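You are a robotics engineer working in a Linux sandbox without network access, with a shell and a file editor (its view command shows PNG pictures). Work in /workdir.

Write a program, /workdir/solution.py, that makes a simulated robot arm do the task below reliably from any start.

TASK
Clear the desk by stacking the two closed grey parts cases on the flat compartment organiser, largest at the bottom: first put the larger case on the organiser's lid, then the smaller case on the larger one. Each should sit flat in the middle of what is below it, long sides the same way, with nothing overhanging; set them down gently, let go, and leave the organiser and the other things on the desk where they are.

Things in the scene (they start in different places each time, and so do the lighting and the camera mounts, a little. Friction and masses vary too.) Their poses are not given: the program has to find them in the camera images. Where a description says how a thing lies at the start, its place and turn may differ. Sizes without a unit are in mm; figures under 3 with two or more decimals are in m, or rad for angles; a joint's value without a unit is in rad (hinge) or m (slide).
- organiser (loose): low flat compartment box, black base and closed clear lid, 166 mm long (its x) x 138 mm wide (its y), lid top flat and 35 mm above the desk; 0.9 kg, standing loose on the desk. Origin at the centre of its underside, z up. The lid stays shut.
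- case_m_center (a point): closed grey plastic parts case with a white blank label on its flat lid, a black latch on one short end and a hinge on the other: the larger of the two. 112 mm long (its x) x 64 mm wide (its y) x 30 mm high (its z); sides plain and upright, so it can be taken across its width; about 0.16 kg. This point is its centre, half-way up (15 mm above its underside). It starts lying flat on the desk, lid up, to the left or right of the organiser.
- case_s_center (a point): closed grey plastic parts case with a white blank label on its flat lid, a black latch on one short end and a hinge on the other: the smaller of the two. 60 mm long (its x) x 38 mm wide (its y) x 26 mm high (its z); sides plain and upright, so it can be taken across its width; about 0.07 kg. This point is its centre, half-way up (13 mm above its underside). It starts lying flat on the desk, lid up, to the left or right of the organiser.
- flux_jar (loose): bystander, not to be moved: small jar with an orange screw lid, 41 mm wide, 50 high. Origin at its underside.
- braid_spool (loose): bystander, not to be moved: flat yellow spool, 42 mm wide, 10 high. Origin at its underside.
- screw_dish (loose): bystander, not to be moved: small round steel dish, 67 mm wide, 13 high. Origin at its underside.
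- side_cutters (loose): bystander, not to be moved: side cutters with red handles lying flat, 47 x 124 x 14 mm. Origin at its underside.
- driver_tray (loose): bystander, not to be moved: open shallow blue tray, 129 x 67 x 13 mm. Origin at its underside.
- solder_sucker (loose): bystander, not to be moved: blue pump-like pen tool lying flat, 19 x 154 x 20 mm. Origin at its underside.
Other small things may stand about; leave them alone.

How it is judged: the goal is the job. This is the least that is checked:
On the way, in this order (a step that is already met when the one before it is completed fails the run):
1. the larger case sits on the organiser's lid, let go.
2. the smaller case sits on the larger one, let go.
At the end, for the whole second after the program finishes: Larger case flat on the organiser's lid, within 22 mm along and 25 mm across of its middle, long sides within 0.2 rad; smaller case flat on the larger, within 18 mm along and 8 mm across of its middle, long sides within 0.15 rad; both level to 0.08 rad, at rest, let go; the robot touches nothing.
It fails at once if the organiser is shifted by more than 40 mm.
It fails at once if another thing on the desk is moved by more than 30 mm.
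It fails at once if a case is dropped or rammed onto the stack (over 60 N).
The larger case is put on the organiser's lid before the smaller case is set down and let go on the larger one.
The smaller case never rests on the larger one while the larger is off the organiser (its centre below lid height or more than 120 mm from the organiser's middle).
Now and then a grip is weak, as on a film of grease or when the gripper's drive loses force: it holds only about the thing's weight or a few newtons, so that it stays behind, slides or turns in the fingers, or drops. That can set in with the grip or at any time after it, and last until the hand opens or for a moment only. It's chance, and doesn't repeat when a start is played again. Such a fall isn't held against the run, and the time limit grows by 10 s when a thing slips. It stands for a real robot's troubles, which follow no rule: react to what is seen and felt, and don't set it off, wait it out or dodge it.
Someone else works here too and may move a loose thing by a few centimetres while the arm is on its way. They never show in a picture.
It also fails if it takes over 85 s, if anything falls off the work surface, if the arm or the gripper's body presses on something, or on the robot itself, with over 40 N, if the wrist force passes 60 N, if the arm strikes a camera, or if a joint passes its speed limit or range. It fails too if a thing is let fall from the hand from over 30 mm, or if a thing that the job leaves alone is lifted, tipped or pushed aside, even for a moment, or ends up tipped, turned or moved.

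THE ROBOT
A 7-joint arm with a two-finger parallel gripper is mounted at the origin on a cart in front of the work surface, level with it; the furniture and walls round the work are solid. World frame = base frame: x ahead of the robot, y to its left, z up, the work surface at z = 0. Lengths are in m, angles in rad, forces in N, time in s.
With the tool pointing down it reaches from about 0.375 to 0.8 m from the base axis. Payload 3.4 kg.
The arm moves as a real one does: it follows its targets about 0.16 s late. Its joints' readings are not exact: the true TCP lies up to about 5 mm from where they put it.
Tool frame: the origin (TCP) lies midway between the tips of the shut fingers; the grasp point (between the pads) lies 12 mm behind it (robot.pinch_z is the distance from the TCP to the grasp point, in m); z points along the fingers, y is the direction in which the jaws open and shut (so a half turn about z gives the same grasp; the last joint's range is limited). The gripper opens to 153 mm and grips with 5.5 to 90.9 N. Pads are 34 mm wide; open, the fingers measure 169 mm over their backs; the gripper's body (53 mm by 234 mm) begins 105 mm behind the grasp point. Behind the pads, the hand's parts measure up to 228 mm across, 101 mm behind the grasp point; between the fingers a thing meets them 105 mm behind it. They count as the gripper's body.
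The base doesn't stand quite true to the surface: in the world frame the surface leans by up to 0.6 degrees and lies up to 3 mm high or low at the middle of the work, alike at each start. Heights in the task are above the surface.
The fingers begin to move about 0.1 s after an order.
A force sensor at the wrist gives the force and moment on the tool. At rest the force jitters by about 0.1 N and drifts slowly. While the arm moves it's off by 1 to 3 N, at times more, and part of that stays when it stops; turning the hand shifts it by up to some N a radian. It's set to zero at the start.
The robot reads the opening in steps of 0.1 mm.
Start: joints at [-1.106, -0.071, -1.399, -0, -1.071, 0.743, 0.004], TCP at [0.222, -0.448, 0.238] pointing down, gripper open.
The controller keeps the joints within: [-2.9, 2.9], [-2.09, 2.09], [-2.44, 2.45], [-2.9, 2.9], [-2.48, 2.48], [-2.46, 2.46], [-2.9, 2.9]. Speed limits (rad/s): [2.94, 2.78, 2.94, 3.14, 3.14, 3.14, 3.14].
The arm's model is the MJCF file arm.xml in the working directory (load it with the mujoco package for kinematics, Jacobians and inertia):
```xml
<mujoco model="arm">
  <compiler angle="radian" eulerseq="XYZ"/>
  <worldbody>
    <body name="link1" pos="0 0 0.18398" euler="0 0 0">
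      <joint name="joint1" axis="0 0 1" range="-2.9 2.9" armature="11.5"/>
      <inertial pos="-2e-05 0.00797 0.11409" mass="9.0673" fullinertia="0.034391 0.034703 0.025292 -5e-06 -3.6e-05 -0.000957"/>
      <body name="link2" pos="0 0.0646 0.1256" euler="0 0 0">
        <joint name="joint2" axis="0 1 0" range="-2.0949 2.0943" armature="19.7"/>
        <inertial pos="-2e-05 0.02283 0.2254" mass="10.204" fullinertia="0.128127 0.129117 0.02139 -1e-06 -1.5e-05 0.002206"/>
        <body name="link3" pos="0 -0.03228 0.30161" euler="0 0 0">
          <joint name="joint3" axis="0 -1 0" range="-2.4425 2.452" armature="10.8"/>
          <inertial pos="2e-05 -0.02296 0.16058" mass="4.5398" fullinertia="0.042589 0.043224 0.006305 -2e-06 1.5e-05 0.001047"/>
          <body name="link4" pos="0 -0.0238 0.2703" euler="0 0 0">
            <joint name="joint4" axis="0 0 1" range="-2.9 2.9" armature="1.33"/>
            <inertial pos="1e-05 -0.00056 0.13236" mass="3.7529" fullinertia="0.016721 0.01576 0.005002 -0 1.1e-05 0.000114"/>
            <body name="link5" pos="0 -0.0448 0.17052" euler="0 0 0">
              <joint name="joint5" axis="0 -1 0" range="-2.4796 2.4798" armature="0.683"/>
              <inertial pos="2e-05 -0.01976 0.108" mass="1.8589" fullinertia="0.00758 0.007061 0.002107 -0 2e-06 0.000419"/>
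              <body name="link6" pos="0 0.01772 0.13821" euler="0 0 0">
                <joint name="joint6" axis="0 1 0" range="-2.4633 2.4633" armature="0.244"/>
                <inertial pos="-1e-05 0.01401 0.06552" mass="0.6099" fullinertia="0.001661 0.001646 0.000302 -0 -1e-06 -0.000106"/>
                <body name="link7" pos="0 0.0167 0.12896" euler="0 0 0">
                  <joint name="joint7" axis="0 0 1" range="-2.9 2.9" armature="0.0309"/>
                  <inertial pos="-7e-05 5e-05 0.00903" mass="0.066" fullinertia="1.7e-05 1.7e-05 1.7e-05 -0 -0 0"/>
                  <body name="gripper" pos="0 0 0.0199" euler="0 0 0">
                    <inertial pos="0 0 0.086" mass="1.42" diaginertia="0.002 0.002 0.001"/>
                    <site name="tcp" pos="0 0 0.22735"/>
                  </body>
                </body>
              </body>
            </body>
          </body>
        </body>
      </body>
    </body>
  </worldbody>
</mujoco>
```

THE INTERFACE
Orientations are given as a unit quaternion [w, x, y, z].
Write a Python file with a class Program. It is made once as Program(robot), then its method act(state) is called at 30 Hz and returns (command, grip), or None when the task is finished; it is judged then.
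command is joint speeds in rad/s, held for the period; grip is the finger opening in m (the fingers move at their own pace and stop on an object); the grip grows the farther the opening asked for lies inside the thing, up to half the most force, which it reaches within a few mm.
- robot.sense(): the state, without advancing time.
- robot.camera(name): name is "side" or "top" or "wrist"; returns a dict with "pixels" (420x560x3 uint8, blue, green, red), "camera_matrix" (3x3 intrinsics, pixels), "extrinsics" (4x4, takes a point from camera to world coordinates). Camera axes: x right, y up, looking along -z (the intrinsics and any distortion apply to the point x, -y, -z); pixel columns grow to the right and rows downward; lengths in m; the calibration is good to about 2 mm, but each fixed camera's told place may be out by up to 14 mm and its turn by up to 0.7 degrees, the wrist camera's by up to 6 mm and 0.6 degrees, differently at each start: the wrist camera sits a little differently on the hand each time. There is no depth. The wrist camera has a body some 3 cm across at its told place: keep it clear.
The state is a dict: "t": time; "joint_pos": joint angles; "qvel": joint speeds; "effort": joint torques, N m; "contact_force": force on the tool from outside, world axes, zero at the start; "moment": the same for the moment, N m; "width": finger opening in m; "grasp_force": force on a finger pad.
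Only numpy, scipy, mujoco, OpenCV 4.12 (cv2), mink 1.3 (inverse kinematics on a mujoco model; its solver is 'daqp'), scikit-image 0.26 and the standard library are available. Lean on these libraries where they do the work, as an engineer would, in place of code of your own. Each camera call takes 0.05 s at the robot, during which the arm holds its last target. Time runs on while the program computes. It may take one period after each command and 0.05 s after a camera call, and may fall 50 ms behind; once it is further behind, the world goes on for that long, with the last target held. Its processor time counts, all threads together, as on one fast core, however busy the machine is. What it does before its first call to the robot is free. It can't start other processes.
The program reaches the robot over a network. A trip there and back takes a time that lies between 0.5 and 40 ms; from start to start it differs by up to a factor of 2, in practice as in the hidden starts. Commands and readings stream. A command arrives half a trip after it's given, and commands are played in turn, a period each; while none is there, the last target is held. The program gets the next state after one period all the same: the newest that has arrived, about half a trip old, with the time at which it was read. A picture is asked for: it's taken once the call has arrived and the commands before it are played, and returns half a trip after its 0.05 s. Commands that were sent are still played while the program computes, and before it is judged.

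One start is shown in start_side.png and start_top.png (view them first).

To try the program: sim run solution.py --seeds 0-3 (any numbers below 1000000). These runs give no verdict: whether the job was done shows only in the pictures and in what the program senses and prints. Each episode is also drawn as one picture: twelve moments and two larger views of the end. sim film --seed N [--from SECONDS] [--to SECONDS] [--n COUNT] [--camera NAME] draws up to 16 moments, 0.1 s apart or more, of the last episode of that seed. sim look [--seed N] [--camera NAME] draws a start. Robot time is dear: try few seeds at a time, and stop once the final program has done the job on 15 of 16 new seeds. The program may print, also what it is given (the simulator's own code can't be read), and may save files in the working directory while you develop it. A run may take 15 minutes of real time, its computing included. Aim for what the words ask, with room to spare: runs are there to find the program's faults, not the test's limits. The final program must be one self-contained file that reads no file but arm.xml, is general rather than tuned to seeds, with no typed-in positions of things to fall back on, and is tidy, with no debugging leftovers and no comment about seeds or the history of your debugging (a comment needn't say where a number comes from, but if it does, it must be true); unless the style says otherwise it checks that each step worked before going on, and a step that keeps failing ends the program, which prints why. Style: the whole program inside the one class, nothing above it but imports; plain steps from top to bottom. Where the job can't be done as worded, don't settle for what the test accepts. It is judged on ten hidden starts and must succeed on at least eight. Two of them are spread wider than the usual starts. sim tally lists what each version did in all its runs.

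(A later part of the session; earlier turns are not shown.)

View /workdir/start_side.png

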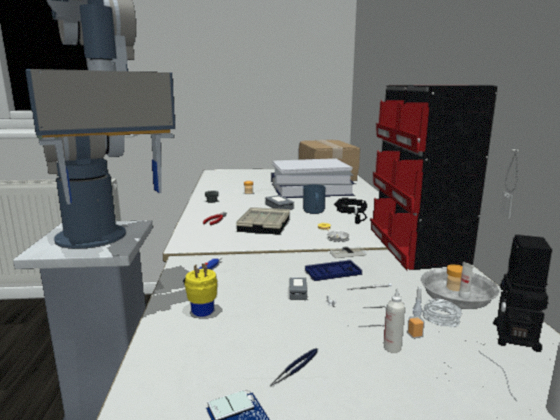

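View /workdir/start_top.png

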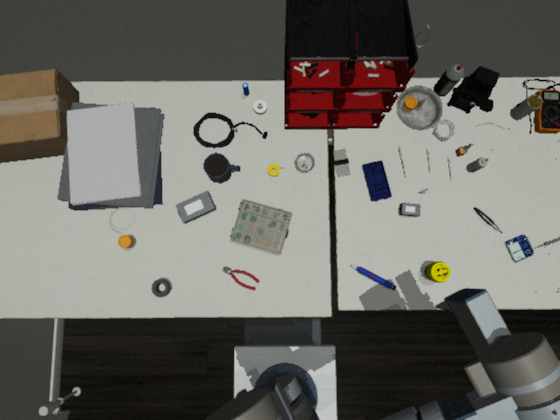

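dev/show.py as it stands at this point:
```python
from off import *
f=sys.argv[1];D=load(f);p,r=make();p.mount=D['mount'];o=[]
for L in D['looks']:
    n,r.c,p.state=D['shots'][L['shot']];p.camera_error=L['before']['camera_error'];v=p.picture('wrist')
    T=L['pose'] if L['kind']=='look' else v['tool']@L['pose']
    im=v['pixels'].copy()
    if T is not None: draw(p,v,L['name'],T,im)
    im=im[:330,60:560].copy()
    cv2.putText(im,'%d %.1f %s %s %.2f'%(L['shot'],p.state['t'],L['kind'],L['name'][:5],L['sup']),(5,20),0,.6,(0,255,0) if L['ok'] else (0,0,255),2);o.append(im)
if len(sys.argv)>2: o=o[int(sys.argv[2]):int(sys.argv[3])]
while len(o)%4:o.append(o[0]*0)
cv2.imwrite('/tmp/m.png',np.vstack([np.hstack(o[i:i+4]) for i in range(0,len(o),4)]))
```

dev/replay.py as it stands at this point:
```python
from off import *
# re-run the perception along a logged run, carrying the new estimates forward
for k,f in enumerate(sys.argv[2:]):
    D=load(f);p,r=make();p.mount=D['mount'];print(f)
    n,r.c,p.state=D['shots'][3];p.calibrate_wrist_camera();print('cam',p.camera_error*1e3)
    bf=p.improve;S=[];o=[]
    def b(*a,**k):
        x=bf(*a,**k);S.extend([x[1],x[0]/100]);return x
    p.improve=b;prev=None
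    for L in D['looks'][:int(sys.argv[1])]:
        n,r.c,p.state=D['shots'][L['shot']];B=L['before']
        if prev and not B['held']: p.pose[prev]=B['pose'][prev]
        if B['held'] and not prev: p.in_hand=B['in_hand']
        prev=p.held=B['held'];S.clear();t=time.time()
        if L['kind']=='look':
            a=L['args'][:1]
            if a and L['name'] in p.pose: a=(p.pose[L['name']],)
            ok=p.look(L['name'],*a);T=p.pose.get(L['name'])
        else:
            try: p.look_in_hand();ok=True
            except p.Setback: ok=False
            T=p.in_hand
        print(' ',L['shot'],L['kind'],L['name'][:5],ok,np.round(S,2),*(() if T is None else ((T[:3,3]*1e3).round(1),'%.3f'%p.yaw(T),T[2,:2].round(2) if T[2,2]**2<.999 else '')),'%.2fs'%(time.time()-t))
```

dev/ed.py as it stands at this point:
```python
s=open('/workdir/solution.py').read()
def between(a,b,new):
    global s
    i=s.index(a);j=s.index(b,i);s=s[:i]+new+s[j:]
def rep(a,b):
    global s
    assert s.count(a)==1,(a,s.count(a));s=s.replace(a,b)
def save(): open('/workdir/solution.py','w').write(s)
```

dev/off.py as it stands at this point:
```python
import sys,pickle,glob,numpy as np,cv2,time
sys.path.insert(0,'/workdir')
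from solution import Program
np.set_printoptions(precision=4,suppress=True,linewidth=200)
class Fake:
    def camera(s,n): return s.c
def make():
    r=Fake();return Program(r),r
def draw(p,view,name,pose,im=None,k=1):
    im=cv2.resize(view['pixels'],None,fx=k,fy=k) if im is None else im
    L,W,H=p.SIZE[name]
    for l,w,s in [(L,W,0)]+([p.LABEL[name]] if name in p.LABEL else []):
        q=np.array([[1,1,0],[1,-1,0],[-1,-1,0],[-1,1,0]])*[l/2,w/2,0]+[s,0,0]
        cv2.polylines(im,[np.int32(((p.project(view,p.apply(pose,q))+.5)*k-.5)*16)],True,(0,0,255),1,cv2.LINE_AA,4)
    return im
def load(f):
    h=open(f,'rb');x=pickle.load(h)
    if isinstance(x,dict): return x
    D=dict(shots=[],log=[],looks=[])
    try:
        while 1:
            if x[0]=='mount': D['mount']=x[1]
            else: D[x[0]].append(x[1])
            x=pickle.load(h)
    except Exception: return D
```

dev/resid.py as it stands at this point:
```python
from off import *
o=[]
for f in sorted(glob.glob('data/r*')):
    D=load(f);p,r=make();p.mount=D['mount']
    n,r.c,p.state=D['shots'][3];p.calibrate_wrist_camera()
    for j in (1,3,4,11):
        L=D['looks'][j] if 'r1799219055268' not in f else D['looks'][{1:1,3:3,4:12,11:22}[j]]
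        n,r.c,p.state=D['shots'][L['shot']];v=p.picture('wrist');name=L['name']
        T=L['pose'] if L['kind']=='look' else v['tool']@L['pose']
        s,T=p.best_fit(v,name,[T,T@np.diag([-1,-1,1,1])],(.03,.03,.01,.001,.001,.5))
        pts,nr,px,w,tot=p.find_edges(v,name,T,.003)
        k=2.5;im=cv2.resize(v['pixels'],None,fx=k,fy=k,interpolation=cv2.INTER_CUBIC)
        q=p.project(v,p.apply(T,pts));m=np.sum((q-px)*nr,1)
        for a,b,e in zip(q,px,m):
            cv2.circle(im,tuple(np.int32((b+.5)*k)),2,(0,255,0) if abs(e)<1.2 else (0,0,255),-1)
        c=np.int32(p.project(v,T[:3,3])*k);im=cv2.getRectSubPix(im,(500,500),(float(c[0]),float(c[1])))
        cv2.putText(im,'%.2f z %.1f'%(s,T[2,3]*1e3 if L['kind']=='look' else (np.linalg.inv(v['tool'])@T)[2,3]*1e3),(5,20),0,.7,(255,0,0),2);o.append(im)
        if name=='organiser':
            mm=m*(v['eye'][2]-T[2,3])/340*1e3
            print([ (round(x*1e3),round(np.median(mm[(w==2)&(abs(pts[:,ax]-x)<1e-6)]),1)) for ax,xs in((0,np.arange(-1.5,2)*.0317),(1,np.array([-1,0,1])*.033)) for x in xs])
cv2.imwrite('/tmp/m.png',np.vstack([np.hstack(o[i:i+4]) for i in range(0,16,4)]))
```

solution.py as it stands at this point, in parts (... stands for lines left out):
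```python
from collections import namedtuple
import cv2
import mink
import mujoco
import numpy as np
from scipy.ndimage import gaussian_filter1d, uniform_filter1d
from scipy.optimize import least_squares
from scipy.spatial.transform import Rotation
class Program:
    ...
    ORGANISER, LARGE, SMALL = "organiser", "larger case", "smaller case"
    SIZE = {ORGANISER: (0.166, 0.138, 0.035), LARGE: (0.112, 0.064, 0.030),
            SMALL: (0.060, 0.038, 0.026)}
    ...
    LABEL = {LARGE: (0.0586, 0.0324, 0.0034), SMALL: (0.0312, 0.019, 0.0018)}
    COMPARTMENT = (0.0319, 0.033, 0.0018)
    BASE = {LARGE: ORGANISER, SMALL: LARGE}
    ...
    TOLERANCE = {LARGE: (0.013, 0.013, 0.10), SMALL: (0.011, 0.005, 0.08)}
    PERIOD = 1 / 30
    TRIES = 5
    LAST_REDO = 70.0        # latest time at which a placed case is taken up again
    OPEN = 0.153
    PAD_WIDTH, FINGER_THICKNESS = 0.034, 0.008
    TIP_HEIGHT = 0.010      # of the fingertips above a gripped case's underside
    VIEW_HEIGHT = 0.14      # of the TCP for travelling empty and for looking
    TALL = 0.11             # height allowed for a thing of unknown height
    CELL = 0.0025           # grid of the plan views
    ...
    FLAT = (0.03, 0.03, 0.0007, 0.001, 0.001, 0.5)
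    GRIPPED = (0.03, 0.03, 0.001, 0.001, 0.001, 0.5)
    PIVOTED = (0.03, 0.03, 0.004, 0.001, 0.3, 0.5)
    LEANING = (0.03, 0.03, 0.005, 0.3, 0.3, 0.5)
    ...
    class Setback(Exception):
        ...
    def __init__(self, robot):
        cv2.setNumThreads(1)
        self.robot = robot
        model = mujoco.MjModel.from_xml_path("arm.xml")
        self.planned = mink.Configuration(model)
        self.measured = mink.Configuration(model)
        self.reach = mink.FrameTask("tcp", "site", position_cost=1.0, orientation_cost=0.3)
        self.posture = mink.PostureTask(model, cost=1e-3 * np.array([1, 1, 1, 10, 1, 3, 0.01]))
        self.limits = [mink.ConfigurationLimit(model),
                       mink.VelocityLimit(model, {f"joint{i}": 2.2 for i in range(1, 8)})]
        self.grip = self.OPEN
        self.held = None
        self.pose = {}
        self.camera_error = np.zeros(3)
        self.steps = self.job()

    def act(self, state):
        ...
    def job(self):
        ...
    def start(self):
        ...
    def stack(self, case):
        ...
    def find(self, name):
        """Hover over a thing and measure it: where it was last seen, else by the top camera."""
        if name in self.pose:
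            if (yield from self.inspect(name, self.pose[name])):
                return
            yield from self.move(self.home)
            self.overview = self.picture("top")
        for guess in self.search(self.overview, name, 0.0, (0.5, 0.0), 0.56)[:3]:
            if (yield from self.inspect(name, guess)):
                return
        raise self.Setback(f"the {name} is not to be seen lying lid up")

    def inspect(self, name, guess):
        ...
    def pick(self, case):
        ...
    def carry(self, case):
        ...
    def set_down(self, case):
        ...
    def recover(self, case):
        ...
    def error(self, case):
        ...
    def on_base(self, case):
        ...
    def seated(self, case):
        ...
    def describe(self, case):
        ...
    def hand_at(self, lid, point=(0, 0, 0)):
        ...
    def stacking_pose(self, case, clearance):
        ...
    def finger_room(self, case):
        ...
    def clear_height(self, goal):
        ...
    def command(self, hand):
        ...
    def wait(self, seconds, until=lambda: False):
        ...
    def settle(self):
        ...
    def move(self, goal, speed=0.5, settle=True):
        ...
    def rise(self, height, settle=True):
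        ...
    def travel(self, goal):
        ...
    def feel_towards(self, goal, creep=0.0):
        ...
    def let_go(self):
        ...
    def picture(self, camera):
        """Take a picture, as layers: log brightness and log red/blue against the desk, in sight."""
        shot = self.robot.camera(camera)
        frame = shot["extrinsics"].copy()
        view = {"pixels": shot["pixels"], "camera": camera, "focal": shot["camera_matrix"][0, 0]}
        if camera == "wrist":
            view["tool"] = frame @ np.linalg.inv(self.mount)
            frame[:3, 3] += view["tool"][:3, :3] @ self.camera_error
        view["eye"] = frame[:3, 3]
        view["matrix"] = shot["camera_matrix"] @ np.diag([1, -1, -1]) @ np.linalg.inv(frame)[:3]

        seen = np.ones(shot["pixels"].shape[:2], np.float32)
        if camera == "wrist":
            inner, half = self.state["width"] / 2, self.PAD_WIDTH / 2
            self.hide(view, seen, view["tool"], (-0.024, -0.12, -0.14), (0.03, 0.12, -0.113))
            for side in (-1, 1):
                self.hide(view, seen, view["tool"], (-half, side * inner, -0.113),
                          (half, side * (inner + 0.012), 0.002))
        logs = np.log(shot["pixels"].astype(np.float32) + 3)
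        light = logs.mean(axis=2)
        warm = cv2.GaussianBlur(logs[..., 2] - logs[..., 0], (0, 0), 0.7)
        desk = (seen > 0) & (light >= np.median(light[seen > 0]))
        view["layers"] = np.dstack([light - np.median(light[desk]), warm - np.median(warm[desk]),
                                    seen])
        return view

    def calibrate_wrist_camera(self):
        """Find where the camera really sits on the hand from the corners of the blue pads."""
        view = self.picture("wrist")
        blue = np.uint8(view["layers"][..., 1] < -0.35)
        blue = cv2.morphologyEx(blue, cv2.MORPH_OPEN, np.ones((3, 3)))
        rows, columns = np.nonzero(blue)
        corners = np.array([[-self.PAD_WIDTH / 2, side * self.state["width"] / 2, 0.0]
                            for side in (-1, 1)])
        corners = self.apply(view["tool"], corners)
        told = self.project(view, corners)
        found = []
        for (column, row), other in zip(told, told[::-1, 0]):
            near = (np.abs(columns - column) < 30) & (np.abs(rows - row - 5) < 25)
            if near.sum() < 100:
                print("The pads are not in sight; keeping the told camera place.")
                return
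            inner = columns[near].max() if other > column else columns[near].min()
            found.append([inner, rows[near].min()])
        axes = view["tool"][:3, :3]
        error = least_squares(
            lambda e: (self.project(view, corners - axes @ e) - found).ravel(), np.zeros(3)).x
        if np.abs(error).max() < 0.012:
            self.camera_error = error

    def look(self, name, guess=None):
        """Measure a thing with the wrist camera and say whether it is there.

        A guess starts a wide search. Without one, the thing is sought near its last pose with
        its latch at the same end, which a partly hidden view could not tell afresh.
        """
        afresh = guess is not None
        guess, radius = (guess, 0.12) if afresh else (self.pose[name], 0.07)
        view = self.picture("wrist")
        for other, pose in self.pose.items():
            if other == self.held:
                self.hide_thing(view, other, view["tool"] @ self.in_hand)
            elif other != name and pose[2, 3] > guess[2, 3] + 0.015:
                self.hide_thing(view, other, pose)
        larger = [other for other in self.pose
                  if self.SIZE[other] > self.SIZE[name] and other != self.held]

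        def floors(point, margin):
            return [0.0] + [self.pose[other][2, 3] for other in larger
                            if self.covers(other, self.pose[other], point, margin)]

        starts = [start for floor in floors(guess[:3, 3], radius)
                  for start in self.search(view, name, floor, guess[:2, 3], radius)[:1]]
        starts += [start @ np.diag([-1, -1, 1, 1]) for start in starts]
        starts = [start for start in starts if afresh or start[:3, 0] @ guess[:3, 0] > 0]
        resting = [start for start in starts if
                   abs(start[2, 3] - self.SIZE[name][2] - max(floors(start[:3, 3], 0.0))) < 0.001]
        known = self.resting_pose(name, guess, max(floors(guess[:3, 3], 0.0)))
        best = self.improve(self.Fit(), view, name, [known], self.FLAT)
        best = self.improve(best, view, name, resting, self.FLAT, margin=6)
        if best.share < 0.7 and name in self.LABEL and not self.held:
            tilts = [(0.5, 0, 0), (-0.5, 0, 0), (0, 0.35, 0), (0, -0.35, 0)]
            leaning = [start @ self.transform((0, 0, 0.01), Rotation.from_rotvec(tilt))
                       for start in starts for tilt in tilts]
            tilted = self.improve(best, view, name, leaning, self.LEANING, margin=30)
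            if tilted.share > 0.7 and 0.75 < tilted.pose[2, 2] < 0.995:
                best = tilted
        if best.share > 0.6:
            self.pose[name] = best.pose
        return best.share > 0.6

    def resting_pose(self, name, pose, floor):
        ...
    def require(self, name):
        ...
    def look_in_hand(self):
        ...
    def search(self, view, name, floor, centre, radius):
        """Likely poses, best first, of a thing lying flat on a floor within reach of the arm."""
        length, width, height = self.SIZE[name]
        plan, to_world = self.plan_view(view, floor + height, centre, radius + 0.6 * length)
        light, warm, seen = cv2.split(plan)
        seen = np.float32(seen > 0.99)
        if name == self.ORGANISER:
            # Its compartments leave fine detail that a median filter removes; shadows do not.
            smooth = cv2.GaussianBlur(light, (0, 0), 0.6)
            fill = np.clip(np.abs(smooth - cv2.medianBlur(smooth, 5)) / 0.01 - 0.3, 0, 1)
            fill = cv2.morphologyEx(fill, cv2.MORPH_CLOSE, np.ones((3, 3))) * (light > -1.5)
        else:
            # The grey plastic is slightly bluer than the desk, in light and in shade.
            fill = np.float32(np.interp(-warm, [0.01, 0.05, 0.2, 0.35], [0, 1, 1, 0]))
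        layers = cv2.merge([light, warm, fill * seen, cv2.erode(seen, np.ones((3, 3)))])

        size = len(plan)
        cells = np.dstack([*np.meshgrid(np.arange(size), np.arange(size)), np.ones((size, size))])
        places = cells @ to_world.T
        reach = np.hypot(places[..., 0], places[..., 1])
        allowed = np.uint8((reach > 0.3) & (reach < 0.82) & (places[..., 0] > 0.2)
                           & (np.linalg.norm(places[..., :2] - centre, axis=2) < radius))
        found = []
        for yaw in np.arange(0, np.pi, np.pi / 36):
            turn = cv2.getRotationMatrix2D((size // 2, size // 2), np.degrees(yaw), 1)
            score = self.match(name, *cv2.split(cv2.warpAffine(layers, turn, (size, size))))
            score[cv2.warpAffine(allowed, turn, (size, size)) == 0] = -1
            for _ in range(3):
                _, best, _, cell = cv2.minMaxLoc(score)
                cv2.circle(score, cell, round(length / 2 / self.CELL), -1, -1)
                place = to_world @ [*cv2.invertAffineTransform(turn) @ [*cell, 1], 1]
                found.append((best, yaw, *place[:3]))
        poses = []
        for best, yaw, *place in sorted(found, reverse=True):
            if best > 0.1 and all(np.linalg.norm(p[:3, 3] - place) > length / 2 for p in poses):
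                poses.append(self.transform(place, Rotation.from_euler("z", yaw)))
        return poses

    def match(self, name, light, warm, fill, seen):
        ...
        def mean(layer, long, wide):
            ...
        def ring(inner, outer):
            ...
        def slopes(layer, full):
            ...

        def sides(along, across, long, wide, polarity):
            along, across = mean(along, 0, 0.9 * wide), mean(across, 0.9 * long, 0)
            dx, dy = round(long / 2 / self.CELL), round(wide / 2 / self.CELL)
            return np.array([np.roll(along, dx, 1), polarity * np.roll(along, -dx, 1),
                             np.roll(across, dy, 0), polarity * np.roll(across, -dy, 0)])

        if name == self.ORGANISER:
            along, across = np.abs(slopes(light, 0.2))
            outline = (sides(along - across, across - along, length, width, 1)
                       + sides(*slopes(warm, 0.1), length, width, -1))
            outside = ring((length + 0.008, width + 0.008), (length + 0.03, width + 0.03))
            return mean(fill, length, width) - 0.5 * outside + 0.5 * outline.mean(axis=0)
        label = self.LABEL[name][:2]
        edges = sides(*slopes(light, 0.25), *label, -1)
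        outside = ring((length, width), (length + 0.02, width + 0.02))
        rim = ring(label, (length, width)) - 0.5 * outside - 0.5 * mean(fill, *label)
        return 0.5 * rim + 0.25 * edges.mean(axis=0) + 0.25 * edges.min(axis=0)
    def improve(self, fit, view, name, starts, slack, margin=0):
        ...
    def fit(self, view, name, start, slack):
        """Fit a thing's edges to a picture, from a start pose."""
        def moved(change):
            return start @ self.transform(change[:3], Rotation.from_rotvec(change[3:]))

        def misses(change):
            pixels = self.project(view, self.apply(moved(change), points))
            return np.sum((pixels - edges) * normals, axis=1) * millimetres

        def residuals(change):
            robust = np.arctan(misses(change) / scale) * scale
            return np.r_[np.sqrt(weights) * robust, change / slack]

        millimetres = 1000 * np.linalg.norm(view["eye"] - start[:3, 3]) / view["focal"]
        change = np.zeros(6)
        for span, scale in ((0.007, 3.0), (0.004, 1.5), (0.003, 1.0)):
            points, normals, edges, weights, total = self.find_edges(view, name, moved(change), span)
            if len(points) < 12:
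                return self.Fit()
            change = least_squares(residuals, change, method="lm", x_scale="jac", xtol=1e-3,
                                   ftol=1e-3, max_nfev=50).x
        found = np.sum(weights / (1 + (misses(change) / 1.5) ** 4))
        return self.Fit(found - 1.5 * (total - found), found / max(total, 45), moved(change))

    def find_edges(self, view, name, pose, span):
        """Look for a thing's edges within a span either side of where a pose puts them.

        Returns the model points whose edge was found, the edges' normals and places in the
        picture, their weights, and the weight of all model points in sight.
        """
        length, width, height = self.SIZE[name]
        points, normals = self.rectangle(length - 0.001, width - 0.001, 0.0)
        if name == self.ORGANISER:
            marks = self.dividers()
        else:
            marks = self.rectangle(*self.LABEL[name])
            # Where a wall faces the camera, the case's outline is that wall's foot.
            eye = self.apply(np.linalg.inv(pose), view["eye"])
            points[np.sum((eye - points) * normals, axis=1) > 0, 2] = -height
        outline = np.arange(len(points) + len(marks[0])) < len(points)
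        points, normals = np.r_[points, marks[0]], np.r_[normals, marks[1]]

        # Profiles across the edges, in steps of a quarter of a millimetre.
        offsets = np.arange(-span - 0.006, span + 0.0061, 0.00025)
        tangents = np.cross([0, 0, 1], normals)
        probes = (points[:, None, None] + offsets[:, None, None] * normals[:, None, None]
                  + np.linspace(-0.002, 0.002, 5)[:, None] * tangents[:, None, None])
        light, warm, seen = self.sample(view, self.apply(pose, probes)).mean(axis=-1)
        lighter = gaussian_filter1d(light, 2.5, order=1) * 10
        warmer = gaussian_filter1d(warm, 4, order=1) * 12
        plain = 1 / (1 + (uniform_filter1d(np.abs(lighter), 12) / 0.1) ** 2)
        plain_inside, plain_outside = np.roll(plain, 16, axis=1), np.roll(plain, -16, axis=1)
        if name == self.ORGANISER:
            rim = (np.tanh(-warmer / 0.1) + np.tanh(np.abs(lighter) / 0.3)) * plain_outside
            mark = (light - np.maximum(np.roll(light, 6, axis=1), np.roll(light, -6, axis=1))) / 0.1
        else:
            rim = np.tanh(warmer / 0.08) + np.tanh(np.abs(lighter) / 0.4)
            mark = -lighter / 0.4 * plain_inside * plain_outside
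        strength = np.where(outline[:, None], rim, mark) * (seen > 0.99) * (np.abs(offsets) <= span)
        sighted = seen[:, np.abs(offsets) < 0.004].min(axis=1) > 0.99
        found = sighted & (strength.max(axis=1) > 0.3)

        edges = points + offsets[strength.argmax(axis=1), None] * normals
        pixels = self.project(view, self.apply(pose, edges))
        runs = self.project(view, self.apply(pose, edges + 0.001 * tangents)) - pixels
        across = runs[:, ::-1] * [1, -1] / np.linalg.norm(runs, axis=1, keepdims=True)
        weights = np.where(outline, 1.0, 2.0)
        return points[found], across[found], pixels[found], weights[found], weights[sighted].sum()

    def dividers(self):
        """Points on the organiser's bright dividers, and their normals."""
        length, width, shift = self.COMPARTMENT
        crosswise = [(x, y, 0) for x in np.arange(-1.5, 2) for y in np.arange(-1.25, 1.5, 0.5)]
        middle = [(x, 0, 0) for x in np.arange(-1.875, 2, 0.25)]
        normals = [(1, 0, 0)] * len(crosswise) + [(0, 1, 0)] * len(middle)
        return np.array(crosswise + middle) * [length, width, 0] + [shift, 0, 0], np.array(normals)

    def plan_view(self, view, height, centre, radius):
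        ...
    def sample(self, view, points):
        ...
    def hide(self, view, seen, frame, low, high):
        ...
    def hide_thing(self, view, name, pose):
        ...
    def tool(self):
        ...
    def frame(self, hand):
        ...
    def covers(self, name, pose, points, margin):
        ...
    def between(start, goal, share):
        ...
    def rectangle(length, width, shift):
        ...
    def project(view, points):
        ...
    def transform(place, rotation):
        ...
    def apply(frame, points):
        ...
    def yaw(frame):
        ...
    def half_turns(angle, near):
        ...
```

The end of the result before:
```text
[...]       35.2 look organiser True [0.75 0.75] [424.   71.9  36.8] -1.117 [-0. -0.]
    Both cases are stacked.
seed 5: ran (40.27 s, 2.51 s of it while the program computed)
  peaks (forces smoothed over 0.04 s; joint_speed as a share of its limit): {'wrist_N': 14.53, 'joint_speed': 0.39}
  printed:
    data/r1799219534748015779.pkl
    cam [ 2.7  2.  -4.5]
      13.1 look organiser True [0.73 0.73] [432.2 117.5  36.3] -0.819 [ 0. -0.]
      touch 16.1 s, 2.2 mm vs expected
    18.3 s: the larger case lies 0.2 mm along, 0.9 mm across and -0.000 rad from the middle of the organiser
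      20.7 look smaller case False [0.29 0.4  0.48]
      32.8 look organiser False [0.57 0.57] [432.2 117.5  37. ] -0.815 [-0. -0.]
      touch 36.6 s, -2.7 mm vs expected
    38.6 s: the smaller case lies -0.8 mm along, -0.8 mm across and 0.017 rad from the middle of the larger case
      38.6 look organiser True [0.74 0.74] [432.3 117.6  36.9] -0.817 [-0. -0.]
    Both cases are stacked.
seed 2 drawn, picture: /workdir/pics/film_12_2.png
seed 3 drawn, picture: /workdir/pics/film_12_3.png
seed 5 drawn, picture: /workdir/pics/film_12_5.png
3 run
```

```bash
cd /workdir; python dev/show.py data/r1799219534806677796.pkl; python dev/replay.py 30 data/r1799219534806677796.pkl
```

View /tmp/m.png

```text
data/r1799219534806677796.pkl
cam [-5.4733  1.8263 -0.8309]
  2 look organ True [0.76 0.53 0.9  1.02] [477.1  83.5  36.4] -1.198  0.14s
  4 look organ True [0.91 1.05 0.91 1.05] [477.1  83.5  36.3] -1.198  0.09s
  5 look large True [ 0.34 -1.09  0.92  1.34] [ 458.6 -309.5   31.4] 1.007  0.13s
  7 look large True [0.89 1.13 0.89 1.13] [ 458.3 -308.9   32. ] 1.014  0.08s
  8 hand large True [0.63 0.08 0.63 0.08] [ -2.6  -0.3 -20.9] -0.004  0.25s
  9 hand large True [0.85 0.6 ] [ -0.2  -0.3 -22. ] 0.000  0.03s
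  10 look organ True [0.89 0.46 0.89 0.46] [476.7  83.1  36.1] -1.193  0.09s
  11 look large True [0.89 1.2  0.93 1.39] [475.4  89.2  66.3] -1.204  0.16s
  12 look organ True [0.92 0.55 0.92 0.55] [476.6  83.3  36.4] -1.198  0.09s
  13 look small True [0.84 1.01 0.96 1.51] [427.7 234.   26.6] -2.736  0.17s
  15 look small True [0.92 1.36 0.92 1.36] [426.8 233.6  26.5] -2.741  0.08s
  16 hand small True [0.89 0.92] [  0.1   0.1 -17.2] 0.003  0.03s
  17 hand small True [0.91 0.98] [ -0.3   0.3 -18.3] 0.005  0.03s
  18 look large True [0.88 0.64 0.88 0.64] [474.1  91.5  66.9] -1.199  0.11s
  19 look organ True [0.71 0.14 0.71 0.14] [473.4  87.9  35.7] -1.209  0.10s
  20 look small True [0.88 1.19 0.88 1.19] [475.5  91.8  93.3] -1.208  0.17s
  21 look large True [0.84 0.34 0.84 0.34] [477.7  84.2  66.5] -1.200  0.12s
  22 look organ False [ 0.53 -0.11  0.53 -0.11] [473.4  87.9  35.7] -1.209  0.10s
```

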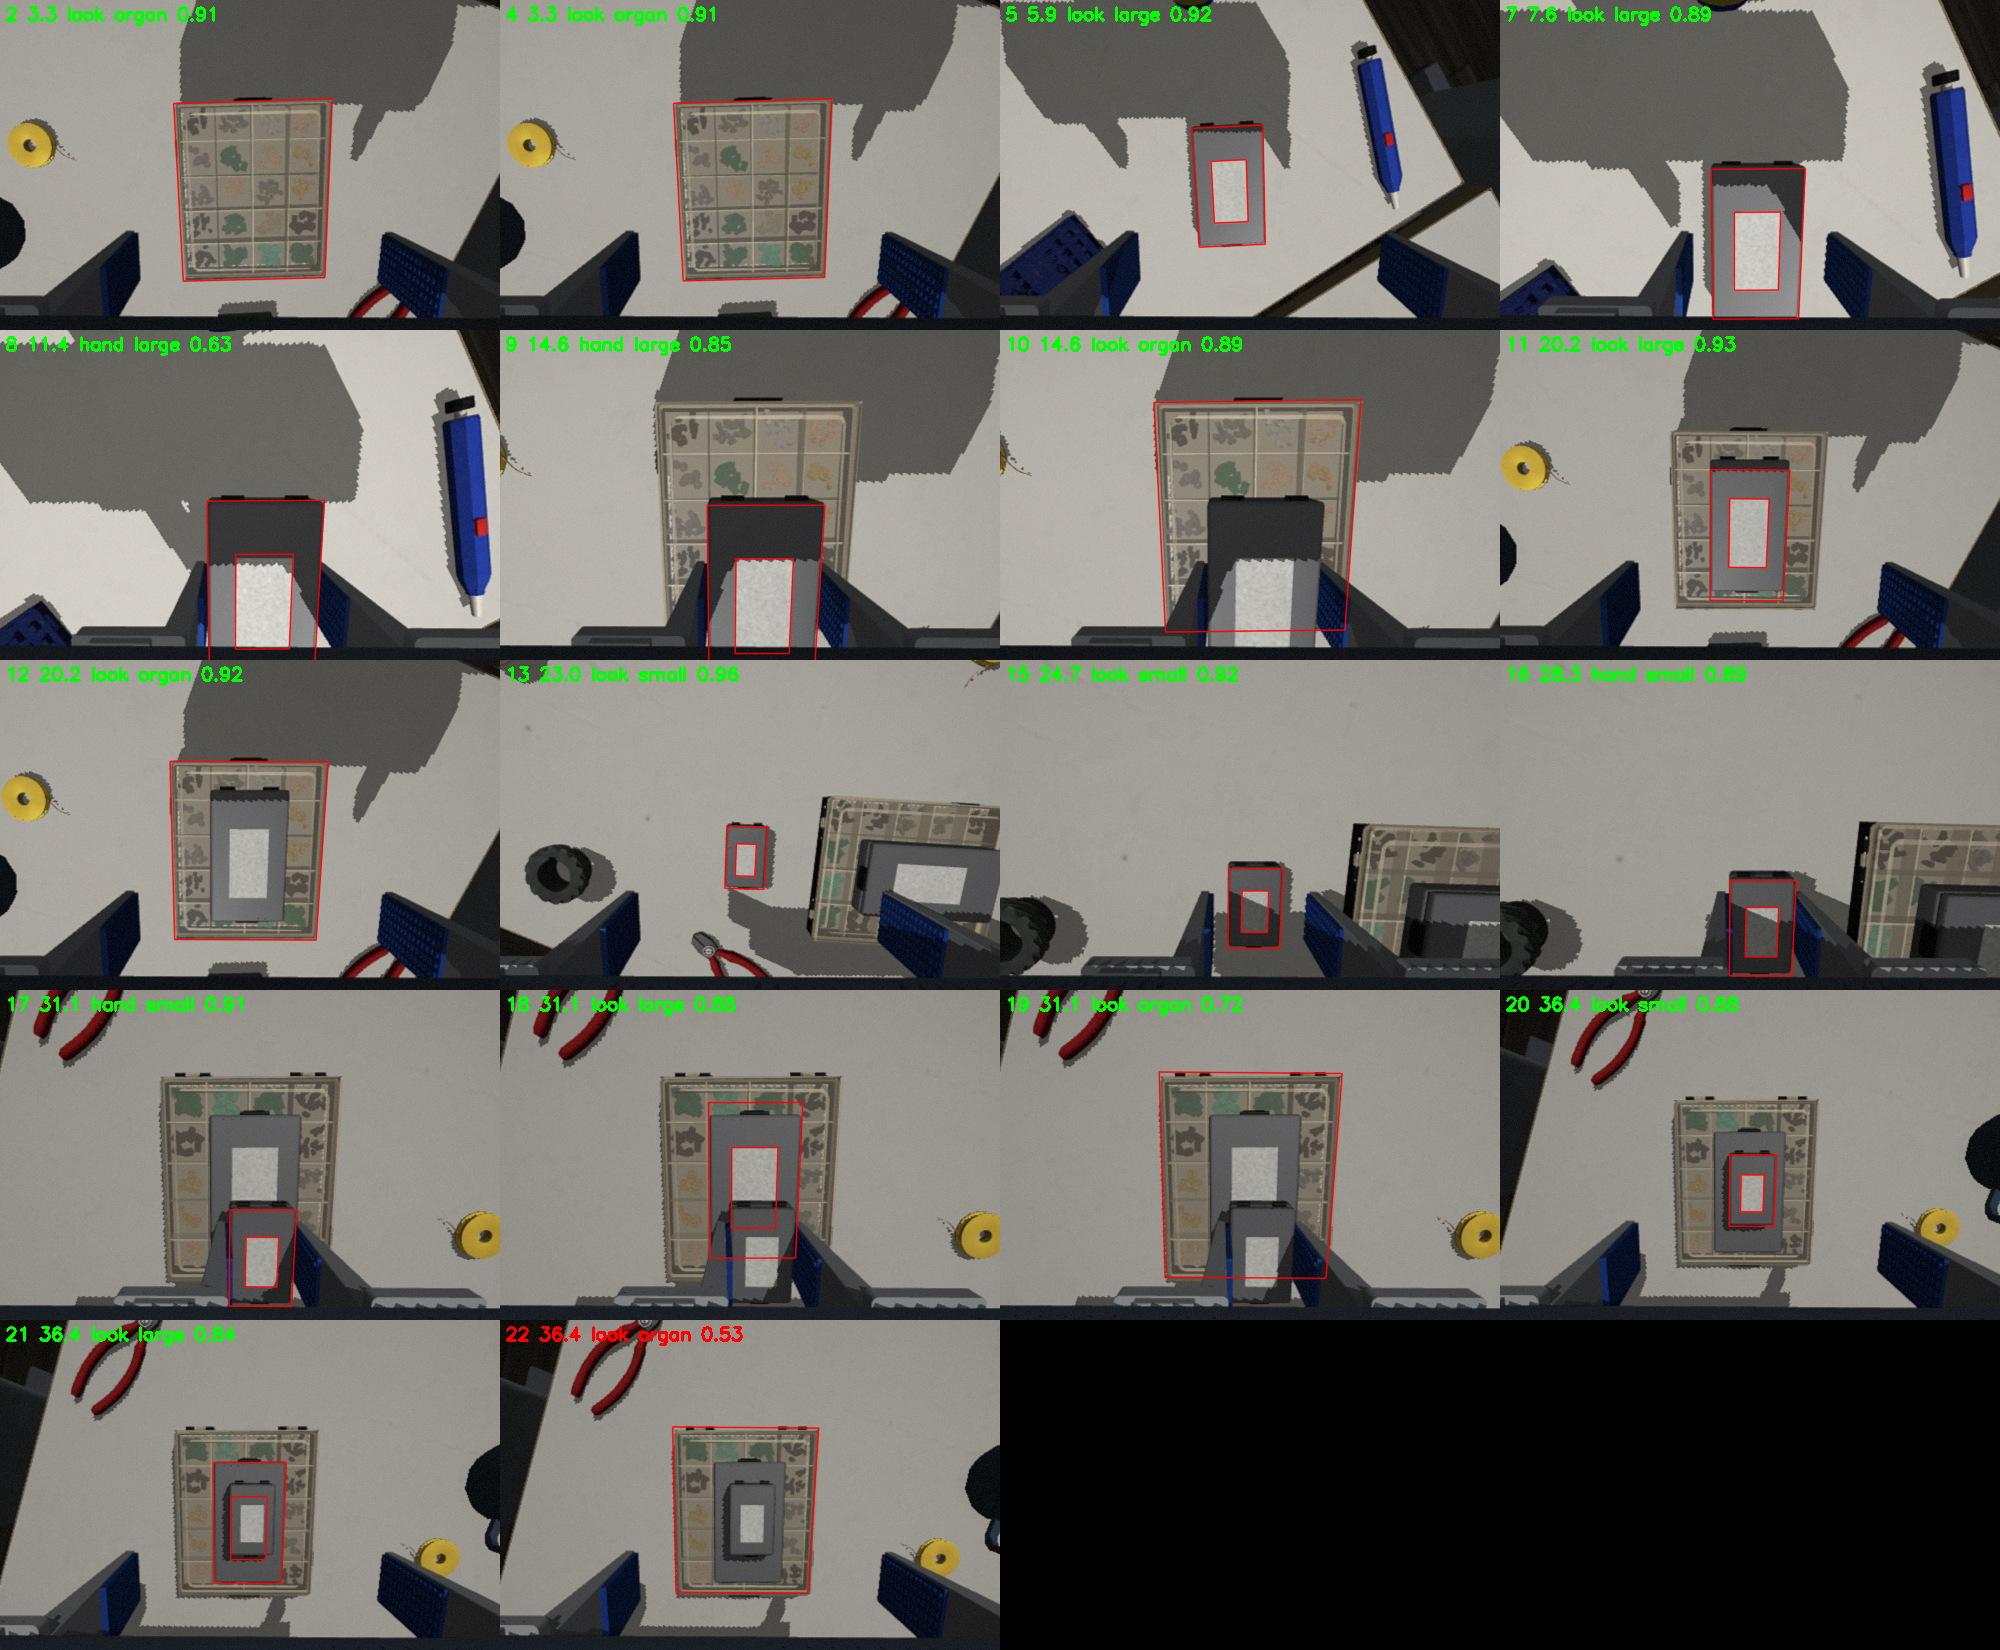

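```bash
cd /workdir; python - <<'E'
import sys; sys.path.insert(0,'dev')
from ed import *
rep('''        A guess starts a wide search. Without one, the thing is sought near its last pose with
        its latch at the same end, which a partly hidden view could not tell afresh.
        """
        afresh = guess is not None
        guess, radius = (guess, 0.12) if afresh else (self.pose[name], 0.07)
''','''        It is sought widely round a guessed pose, or else close to its last pose. Which end has
        the latch is settled at first sight, when the whole of it shows against the plain desk.
        """
        guess, radius = (self.pose[name], 0.07) if guess is None else (guess, 0.12)
''')
rep("        starts = [start for start in starts if afresh or start[:3, 0] @ guess[:3, 0] > 0]\n","""        if name in self.pose:
            starts = [start for start in starts if start[:3, 0] @ self.pose[name][:3, 0] > 0]
""")
rep("margin=6)","margin=2)")
rep('''        corners = np.array([[-self.PAD_WIDTH / 2, side * self.state["width"] / 2, 0.0]
''','''        # The blue begins about 2 mm in from the finger's corner.
        corners = np.array([[0.002 - self.PAD_WIDTH / 2, side * self.state["width"] / 2, 0.0]
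''')
save()
E
cat > dev/resid.py <<'E'
from off import *
o=[]
for f in sys.argv[1:]:
    D=load(f);p,r=make();p.mount=D['mount']
    for L in [L for L in D['looks'] if L['name']=='organiser'][1:5]:
        n,r.c,p.state=D['shots'][L['shot']];B=L['before'];p.pose=dict(B['pose']);p.held=B['held'];p.in_hand=B['in_hand'];p.camera_error=B['camera_error']
        keep={};fe=type(p).find_edges
        def g(view,*a): keep['v']=view;return fe(p,view,*a)
        p.find_edges=g;p.look('organiser');v=keep['v'];T=p.pose['organiser'];F=p.fit(v,'organiser',T,p.FLAT)
        pts,nr,px,w,tot=fe(p,v,'organiser',T,.003)
        k=2;im=v['pixels'].copy();im[v['layers'][...,2]==0]//=2;im=cv2.resize(im,None,fx=k,fy=k,interpolation=cv2.INTER_CUBIC)
        for b in p.project(v,p.apply(T,np.r_[p.rectangle(.165,.137,0)[0],p.dividers()[0]])): cv2.circle(im,tuple(np.int32((b+.5)*k)),3,(255,0,0),1)
        q=p.project(v,p.apply(T,pts));m=np.sum((q-px)*nr,1)*np.linalg.norm(v['eye']-T[:3,3])/.34
        for a,b,e in zip(q,px,m):
            cv2.circle(im,tuple(np.int32((b+.5)*k)),2,(0,255,0) if abs(e)<1.3 else (0,0,255),-1)
        c=np.int32(p.project(v,T[:3,3])*k);im=cv2.getRectSubPix(im,(480,480),(float(c[0]),float(c[1]-20)))
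        cv2.putText(im,'%.2f'%F.share,(5,20),0,.7,(255,0,0),2);o.append(im)
cv2.imwrite('/tmp/m.png',np.vstack([np.hstack(o[i:i+4]) for i in range(0,len(o),4)]))
E
python dev/resid.py data/r17992195*
```

View /tmp/m.png

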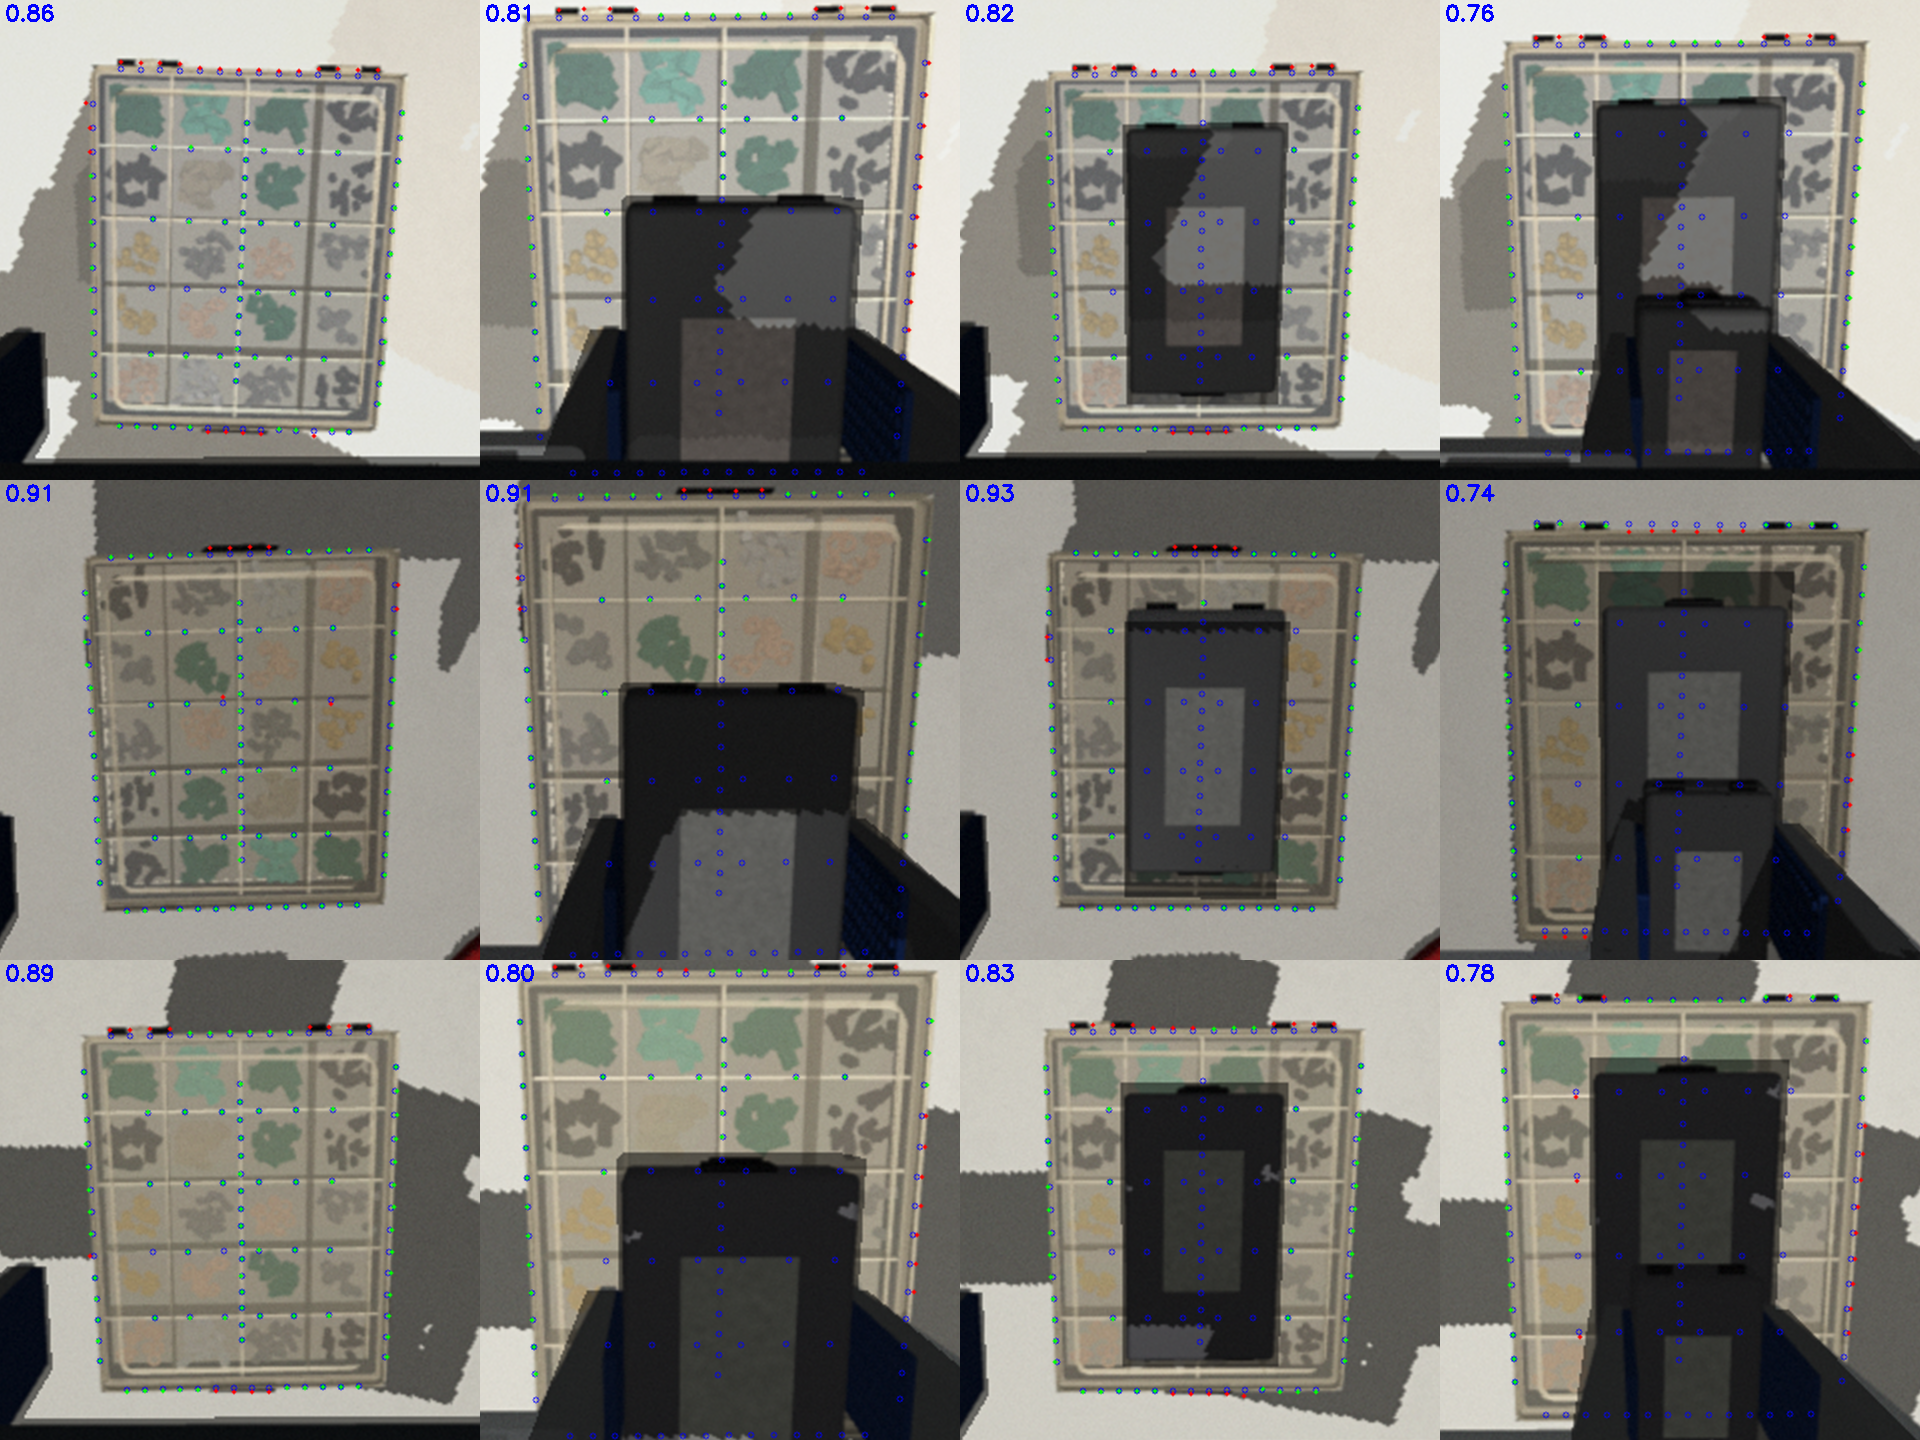

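```bash
cd /workdir; python - <<'E'
import sys; sys.path.insert(0,'dev')
from ed import *
rep('''        points, normals = self.rectangle(length - 0.001, width - 0.001, 0.0)
        if name == self.ORGANISER:
            marks = self.dividers()
        else:
            marks''','''        if name == self.ORGANISER:
            points, normals = self.rectangle(length + 0.001, width, 0.0)
            marks = self.dividers()
        else:
            points, normals = self.rectangle(length - 0.001, width - 0.001, 0.0)
            marks''')
rep("np.arange(-1.25, 1.5, 0.5)]","np.linspace(-1.6, 1.6, 8)]")
rep("(misses(change) / 1.5) ** 4","(misses(change) / 1.7) ** 4")
save()
E
cat > dev/stress.py <<'E'
from off import *
from scipy.spatial.transform import Rotation
rng=np.random.default_rng(0);bad=n_=0;sh={}
for f in sys.argv[1:]:
    D=load(f);p,r=make();p.mount=D['mount']
    im=p.improve;S=[]
    def b(*a,**k):
        x=im(*a,**k);S.append(x.share);return x
    p.improve=b
    for L in D['looks'][1:]:
        if L['kind']!='look' or L['args']:continue
        n,r.c,p.state=D['shots'][L['shot']];B=L['before'];p.pose=dict(B['pose']);p.held=B['held'];p.in_hand=B['in_hand'];p.camera_error=B['camera_error'];name=L['name']
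        ok=p.look(name);T=p.pose[name];sh.setdefault((name,p.held),[]).append(round(float(S[-1]),2))
        for d in [(.032,0,0),(-.032,0,0),(0,.033,0),(0,-.033,0),(.02,.03,.3),(-.04,.02,-.2),(.015,0,0),(-.05,0,0)]:
            p.pose=dict(B['pose']);p.pose[name]=T@p.transform((d[0],d[1],0),Rotation.from_euler('z',d[2]));ok=p.look(name);n_+=1
            e=np.linalg.norm(p.pose[name][:2,3]-T[:2,3])
            if not ok or e>.004: bad+=1;print(f[-12:],L['shot'],name,'held',p.held,d,ok,'%.0f mm'%(e*1e3),np.round(S[-2:],2))
print(bad,n_)
for k,v in sh.items():print(k,sorted(v))
E
python dev/stress.py data/r17992195* data/r1799218*
```

```text
48015779.pkl 19 larger case held smaller case (0.032, 0, 0) False 32 mm [0.33 0.33]
48015779.pkl 19 larger case held smaller case (-0.032, 0, 0) False 32 mm [0.5 0.5]
48015779.pkl 19 larger case held smaller case (0, 0.033, 0) False 33 mm [0.2  0.35]
48015779.pkl 19 larger case held smaller case (0, -0.033, 0) False 33 mm [0.28 0.44]
48015779.pkl 19 larger case held smaller case (0.02, 0.03, 0.3) False 36 mm [0.22 0.22]
48015779.pkl 19 larger case held smaller case (-0.04, 0.02, -0.2) False 45 mm [0.28 0.43]
48015779.pkl 19 larger case held smaller case (0.015, 0, 0) False 15 mm [0.35 0.35]
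48015779.pkl 22 larger case held None (0.032, 0, 0) False 32 mm [0.27 0.53]
48015779.pkl 22 larger case held None (-0.032, 0, 0) False 32 mm [0.38 0.38]
48015779.pkl 22 larger case held None (0, 0.033, 0) False 33 mm [0.17 0.42]
48015779.pkl 22 larger case held None (0, -0.033, 0) False 33 mm [0.32 0.53]
48015779.pkl 22 larger case held None (0.02, 0.03, 0.3) False 36 mm [0.29 0.29]
48015779.pkl 22 larger case held None (-0.04, 0.02, -0.2) False 45 mm [0.37 0.53]
48015779.pkl 22 larger case held None (0.015, 0, 0) False 15 mm [0.59 0.59]
48015779.pkl 22 larger case held None (-0.05, 0, 0) False 50 mm [0.37 0.52]
06677796.pkl 19 organiser held smaller case (0.032, 0, 0) True 32 mm [0.84 0.84]
06677796.pkl 21 larger case held None (0.032, 0, 0) False 32 mm [0.48 0.48]
06677796.pkl 21 larger case held None (-0.032, 0, 0) False 32 mm [0.5 0.5]
06677796.pkl 21 larger case held None (0, -0.033, 0) False 33 mm [0.46 0.54]
06677796.pkl 21 larger case held None (0.015, 0, 0) False 15 mm [0.49 0.49]
06677796.pkl 21 larger case held None (-0.05, 0, 0) False 50 mm [0.48 0.48]
14148705.pkl 21 larger case held None (0.032, 0, 0) False 32 mm [0.25 0.49]
14148705.pkl 21 larger case held None (-0.032, 0, 0) False 32 mm [0.39 0.39]
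14148705.pkl 21 larger case held None (0, 0.033, 0) False 33 mm [0.38 0.49]
14148705.pkl 21 larger case held None (0, -0.033, 0) False 33 mm [0.46 0.56]
14148705.pkl 21 larger case held None (0.02, 0.03, 0.3) False 36 mm [0.38 0.49]
14148705.pkl 21 larger case held None (-0.04, 0.02, -0.2) False 45 mm [0.24 0.49]
14148705.pkl 21 larger case held None (0.015, 0, 0) False 15 mm [0.5 0.5]
14148705.pkl 21 larger case held None (-0.05, 0, 0) False 50 mm [0.38 0.49]
81129022.pkl 4 organiser held None (0.032, 0, 0) True 32 mm [0.81 0.81]
81129022.pkl 12 organiser held None (0.032, 0, 0) True 29 mm [0.8 0.8]
31 288
('organiser', None) [0.71, 0.74, 0.79, 0.82, 0.85, 0.86, 0.86, 0.9, 0.91, 0.92, 0.92]
('larger case', None) [0.87, 0.91, 0.92, 0.92, 0.92, 0.94, 0.95, 0.97, 0.98]
('organiser', 'larger case') [0.79, 0.89, 0.89, 0.96]
('smaller case', None) [0.87, 0.93, 0.98, 0.98, 0.99]
('larger case', 'smaller case') [0.85, 0.88, 0.97, 0.99]
('organiser', 'smaller case') [0.73, 0.81, 0.87]
```

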